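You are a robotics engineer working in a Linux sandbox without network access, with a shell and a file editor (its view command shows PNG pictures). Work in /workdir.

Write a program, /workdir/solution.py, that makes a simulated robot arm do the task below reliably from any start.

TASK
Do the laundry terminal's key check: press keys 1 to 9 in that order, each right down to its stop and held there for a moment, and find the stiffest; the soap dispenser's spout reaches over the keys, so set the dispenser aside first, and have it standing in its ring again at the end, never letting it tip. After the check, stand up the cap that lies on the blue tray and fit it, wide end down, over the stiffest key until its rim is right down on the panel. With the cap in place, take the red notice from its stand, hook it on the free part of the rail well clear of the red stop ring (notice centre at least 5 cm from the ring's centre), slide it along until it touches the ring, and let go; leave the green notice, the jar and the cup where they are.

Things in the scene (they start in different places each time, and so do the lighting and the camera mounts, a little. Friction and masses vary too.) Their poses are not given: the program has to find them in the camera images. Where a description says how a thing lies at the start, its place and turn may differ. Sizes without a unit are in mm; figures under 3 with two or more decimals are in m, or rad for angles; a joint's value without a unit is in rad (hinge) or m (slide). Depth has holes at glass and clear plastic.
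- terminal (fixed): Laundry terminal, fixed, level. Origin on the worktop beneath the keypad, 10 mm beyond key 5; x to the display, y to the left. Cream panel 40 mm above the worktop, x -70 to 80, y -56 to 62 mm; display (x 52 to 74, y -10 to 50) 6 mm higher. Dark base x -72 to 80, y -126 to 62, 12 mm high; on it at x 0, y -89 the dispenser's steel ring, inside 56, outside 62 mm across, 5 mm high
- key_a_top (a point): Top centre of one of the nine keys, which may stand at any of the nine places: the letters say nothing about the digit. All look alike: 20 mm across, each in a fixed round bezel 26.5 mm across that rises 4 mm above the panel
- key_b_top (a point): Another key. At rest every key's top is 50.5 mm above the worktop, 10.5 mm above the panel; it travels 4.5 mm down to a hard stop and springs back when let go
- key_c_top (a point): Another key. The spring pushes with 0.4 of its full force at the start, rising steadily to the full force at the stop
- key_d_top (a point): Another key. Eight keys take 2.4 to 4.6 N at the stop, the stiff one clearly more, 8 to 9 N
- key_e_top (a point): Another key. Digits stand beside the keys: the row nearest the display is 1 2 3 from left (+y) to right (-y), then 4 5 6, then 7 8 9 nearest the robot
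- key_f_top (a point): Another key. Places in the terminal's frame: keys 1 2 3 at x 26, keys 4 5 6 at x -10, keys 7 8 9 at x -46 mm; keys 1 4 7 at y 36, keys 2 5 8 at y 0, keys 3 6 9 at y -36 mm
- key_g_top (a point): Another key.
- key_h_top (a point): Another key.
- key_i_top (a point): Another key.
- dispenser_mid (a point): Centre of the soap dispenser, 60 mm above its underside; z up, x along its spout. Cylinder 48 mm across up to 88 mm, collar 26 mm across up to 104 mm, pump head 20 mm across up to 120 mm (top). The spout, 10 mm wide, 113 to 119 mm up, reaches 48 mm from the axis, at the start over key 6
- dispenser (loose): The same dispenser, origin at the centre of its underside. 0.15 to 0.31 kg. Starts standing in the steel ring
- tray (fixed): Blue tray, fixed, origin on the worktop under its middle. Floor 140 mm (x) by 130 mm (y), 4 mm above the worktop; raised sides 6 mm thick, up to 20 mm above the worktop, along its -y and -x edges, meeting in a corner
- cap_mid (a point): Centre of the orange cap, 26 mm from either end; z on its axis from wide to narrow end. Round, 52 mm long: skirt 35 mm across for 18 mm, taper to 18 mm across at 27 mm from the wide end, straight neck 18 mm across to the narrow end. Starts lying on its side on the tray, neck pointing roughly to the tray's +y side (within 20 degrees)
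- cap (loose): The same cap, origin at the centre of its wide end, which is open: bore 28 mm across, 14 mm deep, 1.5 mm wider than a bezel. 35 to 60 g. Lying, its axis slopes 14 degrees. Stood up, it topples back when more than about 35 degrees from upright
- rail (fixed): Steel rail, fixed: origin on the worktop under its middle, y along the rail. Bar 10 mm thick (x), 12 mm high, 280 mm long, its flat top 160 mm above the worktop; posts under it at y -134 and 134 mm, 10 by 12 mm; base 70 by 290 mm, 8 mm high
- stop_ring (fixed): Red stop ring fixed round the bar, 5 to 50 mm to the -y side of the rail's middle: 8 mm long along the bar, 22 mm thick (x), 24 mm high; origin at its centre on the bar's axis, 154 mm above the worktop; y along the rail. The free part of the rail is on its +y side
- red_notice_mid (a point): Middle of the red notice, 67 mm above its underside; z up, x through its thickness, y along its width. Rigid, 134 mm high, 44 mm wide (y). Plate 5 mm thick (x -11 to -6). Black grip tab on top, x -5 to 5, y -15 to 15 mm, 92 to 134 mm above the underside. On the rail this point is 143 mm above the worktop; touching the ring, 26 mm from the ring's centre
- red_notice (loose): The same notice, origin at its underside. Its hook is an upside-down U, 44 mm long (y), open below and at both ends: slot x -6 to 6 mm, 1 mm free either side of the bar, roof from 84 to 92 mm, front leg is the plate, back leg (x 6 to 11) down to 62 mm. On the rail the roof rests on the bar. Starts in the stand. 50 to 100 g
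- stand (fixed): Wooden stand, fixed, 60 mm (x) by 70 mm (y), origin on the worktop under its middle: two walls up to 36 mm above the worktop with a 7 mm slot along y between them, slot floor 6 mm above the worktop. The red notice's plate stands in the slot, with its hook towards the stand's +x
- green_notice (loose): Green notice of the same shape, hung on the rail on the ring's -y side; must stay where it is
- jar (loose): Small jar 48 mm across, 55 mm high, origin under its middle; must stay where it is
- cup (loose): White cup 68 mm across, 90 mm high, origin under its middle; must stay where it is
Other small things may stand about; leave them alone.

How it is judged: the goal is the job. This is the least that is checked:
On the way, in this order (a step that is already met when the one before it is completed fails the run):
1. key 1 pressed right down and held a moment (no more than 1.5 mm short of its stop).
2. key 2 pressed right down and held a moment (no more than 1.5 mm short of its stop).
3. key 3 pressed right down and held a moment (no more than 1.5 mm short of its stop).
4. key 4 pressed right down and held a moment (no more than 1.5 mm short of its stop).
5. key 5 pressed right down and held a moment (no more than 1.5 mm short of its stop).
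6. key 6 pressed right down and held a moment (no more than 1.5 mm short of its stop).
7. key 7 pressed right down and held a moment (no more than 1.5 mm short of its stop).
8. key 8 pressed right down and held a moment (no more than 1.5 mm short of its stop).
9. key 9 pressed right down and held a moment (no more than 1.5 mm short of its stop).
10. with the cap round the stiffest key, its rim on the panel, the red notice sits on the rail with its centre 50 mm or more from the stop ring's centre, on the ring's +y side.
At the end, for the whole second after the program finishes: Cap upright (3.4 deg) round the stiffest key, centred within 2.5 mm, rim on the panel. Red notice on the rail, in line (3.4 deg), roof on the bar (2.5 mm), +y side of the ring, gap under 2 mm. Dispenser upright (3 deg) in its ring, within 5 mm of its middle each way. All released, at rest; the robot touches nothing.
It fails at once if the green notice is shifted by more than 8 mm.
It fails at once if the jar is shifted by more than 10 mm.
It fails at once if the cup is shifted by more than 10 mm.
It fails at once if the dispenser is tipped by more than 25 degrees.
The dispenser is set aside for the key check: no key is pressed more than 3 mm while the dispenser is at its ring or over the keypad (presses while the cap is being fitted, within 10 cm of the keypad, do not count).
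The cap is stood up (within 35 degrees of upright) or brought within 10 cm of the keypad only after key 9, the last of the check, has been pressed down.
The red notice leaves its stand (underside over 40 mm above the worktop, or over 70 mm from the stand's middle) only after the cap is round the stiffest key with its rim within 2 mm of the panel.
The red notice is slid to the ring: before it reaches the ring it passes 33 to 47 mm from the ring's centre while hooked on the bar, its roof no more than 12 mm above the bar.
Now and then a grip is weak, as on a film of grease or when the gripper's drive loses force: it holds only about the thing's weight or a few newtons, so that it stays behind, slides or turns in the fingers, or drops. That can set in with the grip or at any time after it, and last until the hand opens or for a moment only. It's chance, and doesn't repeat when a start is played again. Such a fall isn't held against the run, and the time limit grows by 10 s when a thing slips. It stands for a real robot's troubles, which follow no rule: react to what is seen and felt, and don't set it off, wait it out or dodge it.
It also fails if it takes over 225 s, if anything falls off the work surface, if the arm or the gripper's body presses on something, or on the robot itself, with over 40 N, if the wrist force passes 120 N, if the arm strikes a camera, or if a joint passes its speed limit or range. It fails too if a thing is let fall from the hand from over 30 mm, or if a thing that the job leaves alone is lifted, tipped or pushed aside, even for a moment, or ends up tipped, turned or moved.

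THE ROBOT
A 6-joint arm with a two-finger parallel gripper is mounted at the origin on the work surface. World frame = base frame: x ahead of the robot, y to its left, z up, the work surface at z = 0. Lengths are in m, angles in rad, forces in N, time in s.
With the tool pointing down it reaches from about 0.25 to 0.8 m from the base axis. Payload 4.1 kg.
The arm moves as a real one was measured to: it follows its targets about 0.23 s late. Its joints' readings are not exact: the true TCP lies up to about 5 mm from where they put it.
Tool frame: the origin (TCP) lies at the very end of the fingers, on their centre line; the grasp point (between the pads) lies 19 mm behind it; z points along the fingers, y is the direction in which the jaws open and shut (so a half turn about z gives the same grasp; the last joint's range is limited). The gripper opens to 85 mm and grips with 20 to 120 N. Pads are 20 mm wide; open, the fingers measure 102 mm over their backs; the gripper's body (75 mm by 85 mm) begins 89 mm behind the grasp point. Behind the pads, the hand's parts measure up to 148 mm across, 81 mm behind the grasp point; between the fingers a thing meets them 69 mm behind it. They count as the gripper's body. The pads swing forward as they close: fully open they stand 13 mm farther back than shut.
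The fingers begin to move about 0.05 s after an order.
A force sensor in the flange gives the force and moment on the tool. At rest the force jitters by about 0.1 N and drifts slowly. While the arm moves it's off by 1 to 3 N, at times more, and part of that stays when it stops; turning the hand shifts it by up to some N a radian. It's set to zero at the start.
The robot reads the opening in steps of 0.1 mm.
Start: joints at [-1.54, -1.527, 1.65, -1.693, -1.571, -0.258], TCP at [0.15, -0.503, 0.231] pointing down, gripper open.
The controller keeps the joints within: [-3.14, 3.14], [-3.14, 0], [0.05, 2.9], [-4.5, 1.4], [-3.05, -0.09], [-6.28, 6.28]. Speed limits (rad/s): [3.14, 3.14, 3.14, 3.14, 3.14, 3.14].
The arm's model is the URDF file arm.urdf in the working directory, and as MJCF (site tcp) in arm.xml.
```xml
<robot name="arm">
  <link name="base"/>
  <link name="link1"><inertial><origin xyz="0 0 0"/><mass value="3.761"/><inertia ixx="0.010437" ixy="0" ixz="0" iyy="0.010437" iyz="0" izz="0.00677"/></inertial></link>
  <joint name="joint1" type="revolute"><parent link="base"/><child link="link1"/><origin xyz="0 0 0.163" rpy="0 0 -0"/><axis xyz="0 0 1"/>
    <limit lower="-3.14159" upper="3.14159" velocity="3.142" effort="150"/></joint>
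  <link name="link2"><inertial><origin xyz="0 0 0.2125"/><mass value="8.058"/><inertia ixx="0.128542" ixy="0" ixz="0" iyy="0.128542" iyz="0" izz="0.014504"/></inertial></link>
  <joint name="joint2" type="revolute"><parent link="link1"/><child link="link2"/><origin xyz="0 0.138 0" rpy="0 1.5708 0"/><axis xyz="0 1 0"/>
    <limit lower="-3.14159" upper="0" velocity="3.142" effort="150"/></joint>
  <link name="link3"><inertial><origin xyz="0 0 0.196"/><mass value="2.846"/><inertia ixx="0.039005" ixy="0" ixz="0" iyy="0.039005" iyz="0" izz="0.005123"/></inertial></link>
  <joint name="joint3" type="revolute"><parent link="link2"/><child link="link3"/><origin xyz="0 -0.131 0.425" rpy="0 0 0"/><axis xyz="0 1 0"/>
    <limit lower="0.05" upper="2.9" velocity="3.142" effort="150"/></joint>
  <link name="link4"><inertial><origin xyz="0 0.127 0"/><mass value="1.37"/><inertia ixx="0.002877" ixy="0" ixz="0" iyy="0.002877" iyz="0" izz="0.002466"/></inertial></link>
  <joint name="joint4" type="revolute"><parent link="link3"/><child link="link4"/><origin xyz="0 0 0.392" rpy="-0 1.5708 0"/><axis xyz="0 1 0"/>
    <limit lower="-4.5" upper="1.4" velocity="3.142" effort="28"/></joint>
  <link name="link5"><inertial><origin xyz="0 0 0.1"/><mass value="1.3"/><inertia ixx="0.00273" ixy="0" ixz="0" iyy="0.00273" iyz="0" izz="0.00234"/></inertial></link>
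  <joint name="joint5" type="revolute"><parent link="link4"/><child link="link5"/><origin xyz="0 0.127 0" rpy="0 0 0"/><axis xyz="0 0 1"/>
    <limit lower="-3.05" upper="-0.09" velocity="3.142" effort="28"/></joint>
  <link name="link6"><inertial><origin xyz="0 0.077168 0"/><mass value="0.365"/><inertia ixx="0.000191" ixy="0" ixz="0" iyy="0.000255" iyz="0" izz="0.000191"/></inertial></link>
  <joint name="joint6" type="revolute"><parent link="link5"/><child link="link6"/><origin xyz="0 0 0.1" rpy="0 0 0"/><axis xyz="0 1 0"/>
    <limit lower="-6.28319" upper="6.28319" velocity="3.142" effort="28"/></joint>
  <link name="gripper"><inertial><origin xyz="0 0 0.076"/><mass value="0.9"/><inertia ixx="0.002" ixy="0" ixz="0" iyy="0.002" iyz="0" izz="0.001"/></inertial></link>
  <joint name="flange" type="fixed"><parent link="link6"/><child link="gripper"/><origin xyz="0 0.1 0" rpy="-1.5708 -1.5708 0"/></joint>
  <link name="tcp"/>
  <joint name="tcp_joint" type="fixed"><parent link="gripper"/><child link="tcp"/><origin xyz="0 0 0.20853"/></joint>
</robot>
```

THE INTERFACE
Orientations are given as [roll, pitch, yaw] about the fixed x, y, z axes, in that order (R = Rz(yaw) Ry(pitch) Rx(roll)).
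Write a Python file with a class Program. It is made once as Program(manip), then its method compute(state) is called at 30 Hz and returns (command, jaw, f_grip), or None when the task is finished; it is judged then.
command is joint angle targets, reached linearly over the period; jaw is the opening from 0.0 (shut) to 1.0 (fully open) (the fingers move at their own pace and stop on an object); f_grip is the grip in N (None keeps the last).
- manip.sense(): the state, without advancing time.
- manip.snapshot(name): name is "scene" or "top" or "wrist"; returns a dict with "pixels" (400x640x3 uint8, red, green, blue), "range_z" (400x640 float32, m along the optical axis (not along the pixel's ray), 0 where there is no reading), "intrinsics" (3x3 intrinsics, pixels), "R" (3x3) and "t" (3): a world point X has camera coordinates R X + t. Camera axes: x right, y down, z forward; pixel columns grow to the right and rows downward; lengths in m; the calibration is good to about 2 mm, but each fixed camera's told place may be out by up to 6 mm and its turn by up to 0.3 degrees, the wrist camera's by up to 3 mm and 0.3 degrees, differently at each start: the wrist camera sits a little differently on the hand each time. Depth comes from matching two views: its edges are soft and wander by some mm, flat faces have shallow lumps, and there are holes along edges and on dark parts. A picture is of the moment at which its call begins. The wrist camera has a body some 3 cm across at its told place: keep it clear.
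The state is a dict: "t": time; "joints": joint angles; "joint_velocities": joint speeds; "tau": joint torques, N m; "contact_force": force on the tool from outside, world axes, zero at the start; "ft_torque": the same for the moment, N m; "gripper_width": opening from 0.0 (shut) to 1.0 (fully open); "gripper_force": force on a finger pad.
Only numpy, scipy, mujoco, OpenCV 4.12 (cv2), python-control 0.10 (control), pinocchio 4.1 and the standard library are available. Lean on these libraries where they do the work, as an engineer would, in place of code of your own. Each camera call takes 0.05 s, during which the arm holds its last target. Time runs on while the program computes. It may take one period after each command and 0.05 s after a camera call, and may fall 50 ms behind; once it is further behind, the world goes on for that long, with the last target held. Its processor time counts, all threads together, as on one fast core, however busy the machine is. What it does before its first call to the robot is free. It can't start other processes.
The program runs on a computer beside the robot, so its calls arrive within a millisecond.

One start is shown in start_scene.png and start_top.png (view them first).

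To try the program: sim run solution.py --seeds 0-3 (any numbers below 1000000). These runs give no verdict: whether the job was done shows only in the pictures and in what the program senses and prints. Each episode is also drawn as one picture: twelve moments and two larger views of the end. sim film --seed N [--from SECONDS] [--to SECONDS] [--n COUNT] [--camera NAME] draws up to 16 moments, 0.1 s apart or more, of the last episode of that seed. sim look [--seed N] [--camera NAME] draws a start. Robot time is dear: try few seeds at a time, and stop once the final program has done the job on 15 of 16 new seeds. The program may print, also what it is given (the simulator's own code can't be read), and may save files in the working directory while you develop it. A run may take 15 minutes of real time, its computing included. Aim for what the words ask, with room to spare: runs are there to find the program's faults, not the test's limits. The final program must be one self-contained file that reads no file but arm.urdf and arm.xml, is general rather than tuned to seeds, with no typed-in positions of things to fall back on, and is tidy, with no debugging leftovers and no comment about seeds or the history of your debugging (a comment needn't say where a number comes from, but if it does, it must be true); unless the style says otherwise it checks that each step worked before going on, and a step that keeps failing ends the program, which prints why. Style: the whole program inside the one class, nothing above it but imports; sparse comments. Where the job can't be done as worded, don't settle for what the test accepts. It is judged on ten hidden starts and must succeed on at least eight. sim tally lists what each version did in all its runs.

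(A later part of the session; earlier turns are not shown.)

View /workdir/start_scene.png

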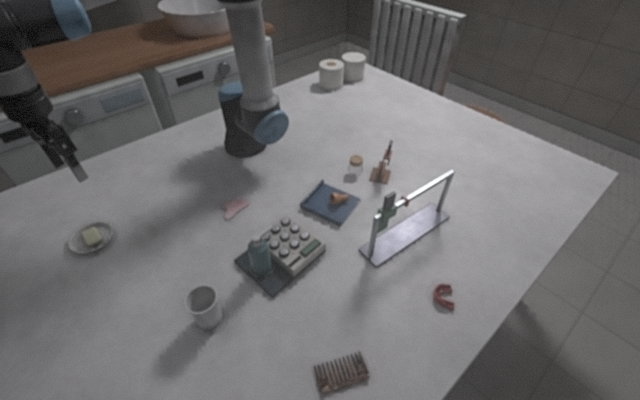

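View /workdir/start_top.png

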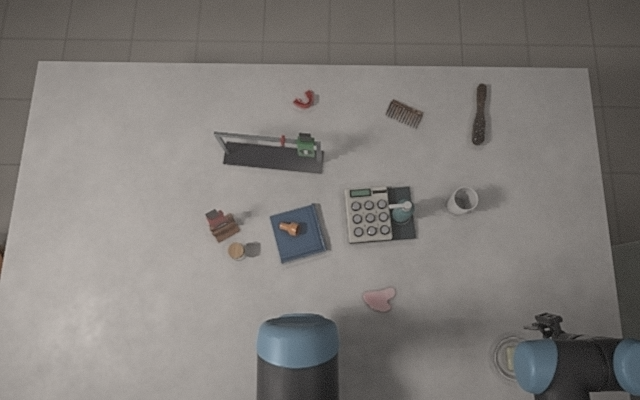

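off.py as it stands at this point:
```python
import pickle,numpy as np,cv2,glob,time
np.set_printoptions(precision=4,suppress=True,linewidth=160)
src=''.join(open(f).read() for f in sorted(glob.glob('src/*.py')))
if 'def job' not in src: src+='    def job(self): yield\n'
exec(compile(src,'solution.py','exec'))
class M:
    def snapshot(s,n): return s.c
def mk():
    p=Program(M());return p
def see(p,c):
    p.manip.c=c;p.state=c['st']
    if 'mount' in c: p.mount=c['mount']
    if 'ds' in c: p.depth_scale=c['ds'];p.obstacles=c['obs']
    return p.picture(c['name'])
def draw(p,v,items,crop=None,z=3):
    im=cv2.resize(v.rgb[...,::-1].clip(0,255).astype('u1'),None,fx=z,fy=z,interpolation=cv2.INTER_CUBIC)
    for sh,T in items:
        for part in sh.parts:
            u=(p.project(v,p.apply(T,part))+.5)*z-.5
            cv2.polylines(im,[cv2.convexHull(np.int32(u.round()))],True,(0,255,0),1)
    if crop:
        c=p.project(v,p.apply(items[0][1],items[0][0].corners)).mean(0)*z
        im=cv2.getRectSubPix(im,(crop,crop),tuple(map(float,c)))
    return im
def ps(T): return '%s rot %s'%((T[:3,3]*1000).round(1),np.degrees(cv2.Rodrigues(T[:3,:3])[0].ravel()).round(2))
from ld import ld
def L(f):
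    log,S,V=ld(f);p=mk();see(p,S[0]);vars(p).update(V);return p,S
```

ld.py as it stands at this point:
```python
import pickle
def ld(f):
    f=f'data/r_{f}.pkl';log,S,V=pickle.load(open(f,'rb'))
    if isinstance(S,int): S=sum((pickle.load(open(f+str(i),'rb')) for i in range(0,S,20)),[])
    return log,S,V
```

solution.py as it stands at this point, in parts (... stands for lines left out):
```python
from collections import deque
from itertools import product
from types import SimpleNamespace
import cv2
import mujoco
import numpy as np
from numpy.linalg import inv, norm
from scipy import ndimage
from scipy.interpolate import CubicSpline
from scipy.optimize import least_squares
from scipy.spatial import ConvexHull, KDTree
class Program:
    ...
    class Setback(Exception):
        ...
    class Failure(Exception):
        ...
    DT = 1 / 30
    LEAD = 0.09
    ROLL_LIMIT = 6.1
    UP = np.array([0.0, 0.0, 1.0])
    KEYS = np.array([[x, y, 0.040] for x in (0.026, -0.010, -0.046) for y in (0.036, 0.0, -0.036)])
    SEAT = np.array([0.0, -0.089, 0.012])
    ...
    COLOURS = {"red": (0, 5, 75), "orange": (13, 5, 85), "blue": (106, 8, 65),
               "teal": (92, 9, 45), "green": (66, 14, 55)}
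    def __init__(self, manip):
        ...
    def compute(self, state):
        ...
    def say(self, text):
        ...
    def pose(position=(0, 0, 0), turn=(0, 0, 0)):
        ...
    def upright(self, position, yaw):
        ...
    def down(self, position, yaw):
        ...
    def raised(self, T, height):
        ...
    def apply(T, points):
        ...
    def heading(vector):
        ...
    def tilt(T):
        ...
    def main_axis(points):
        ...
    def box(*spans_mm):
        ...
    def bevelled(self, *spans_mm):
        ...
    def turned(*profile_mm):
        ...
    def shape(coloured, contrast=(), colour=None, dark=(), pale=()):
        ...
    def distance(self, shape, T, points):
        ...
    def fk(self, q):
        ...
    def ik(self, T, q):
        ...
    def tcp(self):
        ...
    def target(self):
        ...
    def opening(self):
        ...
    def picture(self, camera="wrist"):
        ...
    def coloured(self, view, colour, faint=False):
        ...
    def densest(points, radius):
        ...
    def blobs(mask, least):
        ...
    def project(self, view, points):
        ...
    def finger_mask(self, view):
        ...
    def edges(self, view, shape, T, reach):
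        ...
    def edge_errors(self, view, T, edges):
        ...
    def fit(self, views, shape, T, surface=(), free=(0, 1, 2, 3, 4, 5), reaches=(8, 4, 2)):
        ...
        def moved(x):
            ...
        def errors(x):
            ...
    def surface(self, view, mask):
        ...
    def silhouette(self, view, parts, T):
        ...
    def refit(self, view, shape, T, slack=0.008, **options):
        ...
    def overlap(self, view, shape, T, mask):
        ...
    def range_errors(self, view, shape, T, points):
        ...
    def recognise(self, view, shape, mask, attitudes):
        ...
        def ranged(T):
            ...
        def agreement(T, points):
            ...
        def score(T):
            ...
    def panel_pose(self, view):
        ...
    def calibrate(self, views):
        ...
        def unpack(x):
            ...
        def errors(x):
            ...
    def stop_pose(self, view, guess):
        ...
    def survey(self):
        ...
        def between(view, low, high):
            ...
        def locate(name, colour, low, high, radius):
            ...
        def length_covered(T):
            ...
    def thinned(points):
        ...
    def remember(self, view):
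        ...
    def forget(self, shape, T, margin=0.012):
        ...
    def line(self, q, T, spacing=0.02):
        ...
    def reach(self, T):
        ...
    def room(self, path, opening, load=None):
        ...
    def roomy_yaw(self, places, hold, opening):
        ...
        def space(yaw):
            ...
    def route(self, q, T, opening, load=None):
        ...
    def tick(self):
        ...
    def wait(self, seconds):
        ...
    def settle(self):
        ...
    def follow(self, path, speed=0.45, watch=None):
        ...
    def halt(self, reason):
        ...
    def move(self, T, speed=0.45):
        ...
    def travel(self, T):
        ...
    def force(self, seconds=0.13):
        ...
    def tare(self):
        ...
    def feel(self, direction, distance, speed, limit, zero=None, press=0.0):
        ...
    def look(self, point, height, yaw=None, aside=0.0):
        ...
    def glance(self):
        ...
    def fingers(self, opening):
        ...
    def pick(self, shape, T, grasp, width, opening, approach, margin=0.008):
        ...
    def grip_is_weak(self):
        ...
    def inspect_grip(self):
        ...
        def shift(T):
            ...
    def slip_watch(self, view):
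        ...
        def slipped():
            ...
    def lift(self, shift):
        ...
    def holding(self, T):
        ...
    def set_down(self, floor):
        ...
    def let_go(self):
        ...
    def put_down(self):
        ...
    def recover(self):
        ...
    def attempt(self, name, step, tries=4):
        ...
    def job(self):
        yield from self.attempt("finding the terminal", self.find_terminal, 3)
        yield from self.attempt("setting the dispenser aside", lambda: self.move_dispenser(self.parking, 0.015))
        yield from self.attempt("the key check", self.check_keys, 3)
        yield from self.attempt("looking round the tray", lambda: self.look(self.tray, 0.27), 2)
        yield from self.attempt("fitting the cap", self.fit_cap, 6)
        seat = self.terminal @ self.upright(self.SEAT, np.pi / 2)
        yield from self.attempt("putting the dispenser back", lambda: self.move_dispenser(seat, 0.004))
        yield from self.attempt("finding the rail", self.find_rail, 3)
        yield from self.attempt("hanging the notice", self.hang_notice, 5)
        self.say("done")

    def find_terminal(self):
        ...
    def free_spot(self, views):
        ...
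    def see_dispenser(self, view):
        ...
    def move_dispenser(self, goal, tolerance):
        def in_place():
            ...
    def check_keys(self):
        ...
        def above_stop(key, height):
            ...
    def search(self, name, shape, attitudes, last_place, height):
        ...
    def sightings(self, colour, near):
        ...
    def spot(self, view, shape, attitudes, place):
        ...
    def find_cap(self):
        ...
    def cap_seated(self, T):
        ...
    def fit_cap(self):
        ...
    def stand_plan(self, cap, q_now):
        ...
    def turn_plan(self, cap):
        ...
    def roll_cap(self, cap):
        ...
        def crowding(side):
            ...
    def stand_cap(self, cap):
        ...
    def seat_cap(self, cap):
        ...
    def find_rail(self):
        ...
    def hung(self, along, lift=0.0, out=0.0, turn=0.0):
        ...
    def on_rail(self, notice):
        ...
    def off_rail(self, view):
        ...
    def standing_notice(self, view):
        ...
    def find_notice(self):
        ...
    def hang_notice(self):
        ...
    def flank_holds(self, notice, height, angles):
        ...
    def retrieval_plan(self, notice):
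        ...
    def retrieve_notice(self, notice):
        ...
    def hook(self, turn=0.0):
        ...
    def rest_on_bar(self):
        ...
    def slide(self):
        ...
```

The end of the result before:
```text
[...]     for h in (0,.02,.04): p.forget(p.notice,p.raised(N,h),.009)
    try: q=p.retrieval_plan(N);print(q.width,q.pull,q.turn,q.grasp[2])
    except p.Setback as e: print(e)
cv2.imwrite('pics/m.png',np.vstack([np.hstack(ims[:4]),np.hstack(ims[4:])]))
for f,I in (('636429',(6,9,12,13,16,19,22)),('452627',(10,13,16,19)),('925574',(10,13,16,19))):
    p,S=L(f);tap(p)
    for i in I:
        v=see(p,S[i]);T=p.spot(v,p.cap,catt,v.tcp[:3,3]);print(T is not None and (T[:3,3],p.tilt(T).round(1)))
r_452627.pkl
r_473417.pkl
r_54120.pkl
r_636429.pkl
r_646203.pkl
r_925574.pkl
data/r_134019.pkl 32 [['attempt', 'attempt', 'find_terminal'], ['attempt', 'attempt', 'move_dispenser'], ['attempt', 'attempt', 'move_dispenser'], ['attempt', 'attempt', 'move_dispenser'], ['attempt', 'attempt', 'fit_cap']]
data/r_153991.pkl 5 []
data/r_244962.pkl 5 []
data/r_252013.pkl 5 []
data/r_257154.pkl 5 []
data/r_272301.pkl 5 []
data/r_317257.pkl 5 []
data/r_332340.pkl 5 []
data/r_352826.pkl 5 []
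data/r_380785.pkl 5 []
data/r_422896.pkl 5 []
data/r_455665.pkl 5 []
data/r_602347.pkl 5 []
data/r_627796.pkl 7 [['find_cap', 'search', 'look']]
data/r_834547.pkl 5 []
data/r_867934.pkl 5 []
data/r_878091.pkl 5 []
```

```bash
cd /workdir && sed -i "s|f=f'data/r_{f}.pkl';|import os;f=f'data/r_{f}.pkl' if os.path.exists(f'data/r_{f}.pkl') else f'old/r_{f}.pkl';|" ld.py && cat > t13.py <<'EOF'
from off import *
import sys
def haze(c,a,ctr,r=110):
    if not a: return c
    im=c['pixels'].astype('f4');yy,xx=np.mgrid[:400,:640];w=(a*np.exp(-((xx-ctr[0])**2+(yy-ctr[1])**2)/2/r**2))[...,None]
    return dict(c,pixels=((1-w)*im+w*cv2.GaussianBlur(im,(0,0),45)).astype('u1'))
for f in sys.argv[1:]:
    log,S,V=ld(f);p,_=L(f)
    catt=[p.upright((0, 0, 0), np.radians(yaw)) @ p.pose(turn=(0, np.radians(tilt), 0)) for tilt, yaw in [(0, 0), (180, 0), *product([104], range(0, 360, 30))]]
    r=p.recognise;sc=[]
    def rr(*a): x=r(*a);sc.append(round(float(x[1]),2));return x
    p.recognise=rr
    for i,s in enumerate(S):
        w=[l['w'] for l in log if l['t']<s['st']['t']]
        if not w or s['name']!='wrist' or s['held'] is not None: continue
        w=w[-1]
        if 'move_dispenser' in w:
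            out=[]
            for a in (0,.7):
                v=see(p,haze(s,a,(320,200)));p.bottle=p.upright(v.tcp[:3,3]*[1,1,0],0)
                try: p.see_dispenser(v);B=inv(p.terminal)@p.bottle;out.append('%s %.0f t%.0f'%((B[:3,3]*1000).round(1),np.degrees(p.heading(B[:3,0])),p.tilt(p.bottle)))
                except p.Setback as e: out.append(str(e))
            print(f,i,'disp',out)
        if 'find_cap' in w:
            c=(320,150);out=[]
            for a in (0,.45,.6):
                sc.clear();v=see(p,haze(s,a,c));T=p.spot(v,p.cap,catt,v.tcp[:3,3])
                if T is not None: c=p.project(v,T[None,:3,3])[0]
                out.append('%s %s'%(T is not None and '%s %.0f'%((T[:3,3]*1000).round(1),p.tilt(T)),sc))
            print(f,i,'cap',out)
        if 'find_rail' in w:
            out=[]
            for a in (0,.7):
                v=see(p,haze(s,a,(320,150)))
                try: out.append(ps(inv(p.ring)@p.stop_pose(v,p.ring)))
                except p.Setback as e: out.append(str(e))
            print(f,i,'rail',out)
EOF
(python t13.py 134019 452627 > o1 & python t13.py 925574 636429 > o2 & python t13.py 153991 244962 252013 257154 272301 317257 332340 352826 > o3 & python t13.py 380785 422896 455665 602347 627796 834547 867934 878091 >o4 ; wait); cat o1 o2 o3 o4; rm o1 o2 o3 o4
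```

```text
134019 6 disp ['[  0.1 -88.5  12.8] 90 t0', '[ -0.  -87.8  12.8] 90 t0']
134019 9 disp ['[-151.1  -94.1    0.7] 90 t0', 'the dispenser does not look right']
134019 10 disp ['[-148.7  -94.4    0.7] 90 t0', 'the dispenser does not look right']
134019 11 disp ['[-150.6  -94.     0.7] 90 t0', 'the dispenser does not look right']
134019 13 cap ['[564.2 134.7  23.4] 104 [0.75]', '[564.3 134.7  23.2] 104 [0.77]', 'False [0.11, 0.34]']
134019 16 cap ['[538.1  95.4   2.4] 1 [0.49, 0.04, 0.18, 0.69]', '[537.9  95.5   2.2] 1 [0.03, 0.16, 0.44, 0.06]', 'False [0.04, 0.14, 0.06]']
134019 19 cap ['[ 476.7 -335.4   38.5] 1 [0.65]', '[ 476.7 -335.3   38.4] 1 [0.8]', '[ 476.4 -335.9   38.3] 1 [0.77]']
134019 20 disp ['[-150.7  -94.2   -0.4] 89 t0', 'the dispenser does not look right']
134019 23 disp ['[  0.8 -87.6  11.9] 57 t0', '[  1.1 -87.9  12.2] 57 t0']
134019 24 rail ['[ 0.7  0.1 -0.1] rot [ 0.    0.   -0.55]', 'the stop ring does not look right']
134019 25 rail ['[-0.1  0.   0. ] rot [0. 0. 0.]', 'the stop ring does not look right']
452627 6 disp ['[  0.5 -85.8  11.4] 94 t0', '[  0.2 -85.9  11.8] 94 t0']
452627 9 disp ['[  20.4 -172.8   -0.7] 89 t0', '[  20.7 -172.8   -0.1] 89 t0']
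452627 10 cap ['[521.   81.9  23.1] 104 [0.79]', '[521.2  82.   23.1] 103 [0.27, 0.77]', '[521.1  81.9  23.1] 104 [0.69]']
452627 13 cap ['[519.7   2.6  23.4] 105 [0.72]', '[519.4   2.5  23.5] 105 [0.04, 0.72]', '[519.7   2.3  23.2] 104 [0.51]']
452627 16 cap ['[509.3  24.6   2.8] 1 [0.65]', '[509.3  24.5   2.7] 1 [0.63]', '[509.5  24.2   2.5] 4 [0.43]']
452627 19 cap ['[ 593.4 -168.1   38.7] 2 [0.74]', '[ 593.8 -167.3   38.8] 0 [0.58]', '[ 593.7 -167.    38.6] 0 [0.09, 0.8]']
452627 20 disp ['[  21.  -172.5   -0.6] 90 t0', '[  21.1 -173.8   -0. ] 90 t0']
452627 23 disp ['[  0.3 -88.1  11.5] 90 t0', '[ -0.3 -88.   11.6] 90 t0']
452627 24 rail ['[ 0.8 -0.1 -0.2] rot [ 0.    0.   -0.04]', '[ 0.6  0.1 -0.2] rot [ 0.    0.   -0.05]']
452627 25 rail ['[-0.  0.  0.] rot [0. 0. 0.]', '[-0.   0.1  0. ] rot [ 0.    0.   -0.01]']
925574 6 disp ['[  0.8 -89.9  12.1] 90 t0', '[  0.7 -90.3  12.4] 90 t0']
925574 9 disp ['[-138.9  -82.1    0. ] 90 t0', 'the dispenser does not look right']
925574 10 cap ['[539.9  31.1  23.4] 105 [0.75]', '[539.9  31.1  23.4] 104 [0.75]', '[539.9  31.   23.6] 105 [0.6]']
925574 13 cap ['[509.6  -7.8  23.2] 105 [0.74]', '[509.2  -7.7  23.3] 105 [0.74]', '[509.1  -7.9  23. ] 104 [0.51]']
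925574 16 cap ['[517.9  16.8   2.4] 1 [0.69]', '[517.9  17.    2.5] 1 [0.64]', '[518.   16.9   2.5] 1 [0.39]']
925574 19 cap ['[ 609.8 -219.1   38.5] 1 [0.76]', '[ 609.7 -219.    38.6] 0 [0.57]', '[ 609.5 -219.2   38.5] 1 [0.11, 0.82]']
925574 20 disp ['[-137.5  -82.4   -0.2] 90 t0', '[-138.   -83.8   -0.1] 90 t0']
925574 23 disp ['[  0.5 -87.6  11.4] 89 t0', 'the dispenser does not look right']
925574 24 rail ['[ 0.3  0.1 -0.2] rot [ 0.    0.   -0.18]', 'the stop ring does not look right']
925574 25 rail ['[0.  0.2 0. ] rot [0. 0. 0.]', 'the stop ring does not look right']
636429 6 disp ['[ -0.1 -87.   11.5] 87 t0', '[ -0.  -87.6  11.8] 87 t0']
636429 8 disp ['[ -26.4 -169.9   -0.2] 83 t0', '[ -26.9 -169.6   -0.2] 83 t0']
636429 11 disp ['[ -41.  -204.3   -0.5] 90 t0', '[ -38.8 -203.3   -0.2] 90 t0']
153991 3 cap ['[572.   39.2  24.2] 105 [0.77]', '[571.6  39.1  24. ] 105 [0.22, 0.77]', '[571.8  39.1  24.2] 105 [0.62]']
153991 4 cap ['[572.1  39.3  24.1] 105 [0.76]', '[572.   39.3  24. ] 105 [0.16, 0.78]', '[571.9  39.2  24.2] 105 [0.63]']
244962 3 cap ['[453.2  79.1  24.3] 104 [0.79]', '[453.2  79.1  24.2] 104 [0.27, 0.75]', '[453.2  79.   24.1] 104 [0.67]']
244962 4 cap ['[453.3  79.2  23.9] 104 [0.79]', '[453.4  79.2  23.9] 103 [0.27, 0.77]', '[453.2  79.   23.8] 103 [0.67]']
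252013 3 cap ['[429.8  48.6  22.1] 105 [0.72]', '[429.9  48.5  21.9] 105 [0.68]', '[429.6  48.4  21.8] 104 [0.44]']
252013 4 cap ['[429.6  48.6  22.2] 105 [0.75]', '[429.6  48.5  22.2] 105 [0.69]', '[429.7  48.5  22.2] 105 [0.46]']
257154 3 cap ['[531.   60.8  20.4] 103 [0.74]', '[531.1  60.6  20.5] 104 [0.68]', '[530.7  60.5  20.3] 103 [0.44, 0.25]']
257154 4 cap ['[531.1  60.8  20.7] 104 [0.73]', '[531.1  60.6  20.7] 104 [0.69]', '[531.1  60.3  20.9] 105 [0.44, 0.24]']
272301 3 cap ['[556.7  40.2  26.8] 105 [0.76]', '[556.3  40.2  26.6] 104 [0.73]', 'False [0.13, 0.32]']
272301 4 cap ['[556.5  40.3  26.6] 104 [0.74]', '[556.8  40.2  26.5] 104 [0.72]', 'False [0.13, 0.31]']
317257 3 cap ['[446.7 164.1  24.3] 105 [0.72]', '[446.7 163.9  24. ] 105 [0.3, 0.05, 0.73]', '[446.5 163.9  24. ] 104 [0.23, 0.04, 0.47, 0.09]']
317257 4 cap ['[446.7 163.9  24. ] 105 [0.76]', '[446.6 164.1  24.3] 105 [0.29, 0.09, 0.71]', '[446.9 163.8  24.2] 105 [0.08, 0.24, 0.04, 0.49, 0.08]']
332340 3 cap ['[417.6 206.4  22.4] 103 [0.74]', '[417.6 206.5  22.3] 103 [0.2, 0.66]', '[348.2 345.8  55.3] 173 [0.21, 0.15, 0.1, 0.38]']
332340 4 cap ['[417.9 206.2  22.2] 103 [0.74]', '[417.7 206.4  22.3] 103 [0.19, 0.65]', '[348.1 345.5  55.1] 175 [0.23, 0.14, 0.08, 0.39]']
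352826 3 cap ['[492.4 -46.9  25.4] 105 [0.73]', '[492.3 -47.3  25.6] 105 [0.73]', '[492.3 -47.2  25.4] 105 [0.54]']
352826 4 cap ['[492.4 -47.2  25.4] 105 [0.72]', '[492.3 -46.8  25.6] 105 [0.7]', '[492.2 -47.3  25.4] 104 [0.52]']
380785 3 cap ['[413.8 128.1  22.8] 105 [0.7]', '[413.7 127.9  22.5] 104 [0.56]', '[312.2 247.3  35. ] 81 [0.34, 0.48]']
380785 4 cap ['[413.5 127.9  22.4] 104 [0.71]', '[413.4 127.7  22.5] 104 [0.58]', '[308.5 247.6  34.1] 76 [0.36, 0.52]']
422896 3 cap ['[523.5   2.7  23.9] 105 [0.68]', '[523.    2.6  23.7] 104 [0.58]', '[523.3   2.3  23.6] 104 [0.42]']
422896 4 cap ['[523.5   2.6  24. ] 105 [0.72]', '[523.4   2.3  24. ] 104 [0.56]', '[523.3   2.5  23.9] 105 [0.42]']
455665 3 cap ['[488.5 198.8  25.1] 103 [0.73]', '[488.4 198.6  25.2] 103 [0.72]', '[488.6 198.5  25.3] 104 [0.56]']
455665 4 cap ['[488.9 198.8  25.7] 104 [0.72]', '[488.6 198.6  25.6] 104 [0.74]', '[488.6 198.6  25.4] 104 [0.55]']
602347 3 cap ['[544.9 161.8  23.6] 104 [0.72]', '[545.  161.7  23.7] 104 [0.13, 0.67]', '[356.5 208.7  52. ] 128 [0.12, 0.41, 0.09, 0.68]']
602347 4 cap ['[545.  162.2  23.6] 104 [0.73]', '[544.9 162.2  23.7] 104 [0.15, 0.7]', '[356.9 208.2  52. ] 128 [0.13, 0.42, 0.09, 0.54]']
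627796 3 cap ['[431.6 105.5  21.3] 105 [0.51, 0.75]', '[431.9 105.   21.1] 104 [0.49, 0.4]', '[431.9 105.3  21. ] 104 [0.37, 0.36]']
627796 6 cap ['[432.5 105.4  20.1] 105 [0.52, 0.72]', '[432.3 105.2  20.3] 104 [0.47, 0.23]', 'False [0.22]']
834547 3 cap ['[469.1  83.   24.1] 104 [0.81]', '[469.   82.9  23.8] 103 [0.18, 0.05, 0.79]', '[469.   82.9  24. ] 104 [0.73]']
834547 4 cap ['[468.6  83.   24.2] 104 [0.8]', '[468.6  82.9  24. ] 103 [0.18, 0.06, 0.82]', '[469.1  82.8  24.1] 104 [0.71]']
867934 3 cap ['[474.1  81.2  25.5] 105 [0.72]', '[474.   81.3  25.2] 104 [0.67]', 'False [0.36]']
867934 4 cap ['[474.   81.3  25.4] 104 [0.72]', '[473.9  81.3  25.3] 104 [0.65]', '[473.8  81.5  25. ] 104 [0.37]']
878091 3 cap ['[561.6   7.8  25.8] 103 [0.72]', '[561.6   7.3  25.8] 104 [0.69]', '[561.9   7.4  25.7] 103 [0.47]']
878091 4 cap ['[561.7   7.7  25.6] 103 [0.73]', '[561.7   7.4  25.7] 104 [0.7]', '[561.9   7.3  25.6] 103 [0.48]']
```

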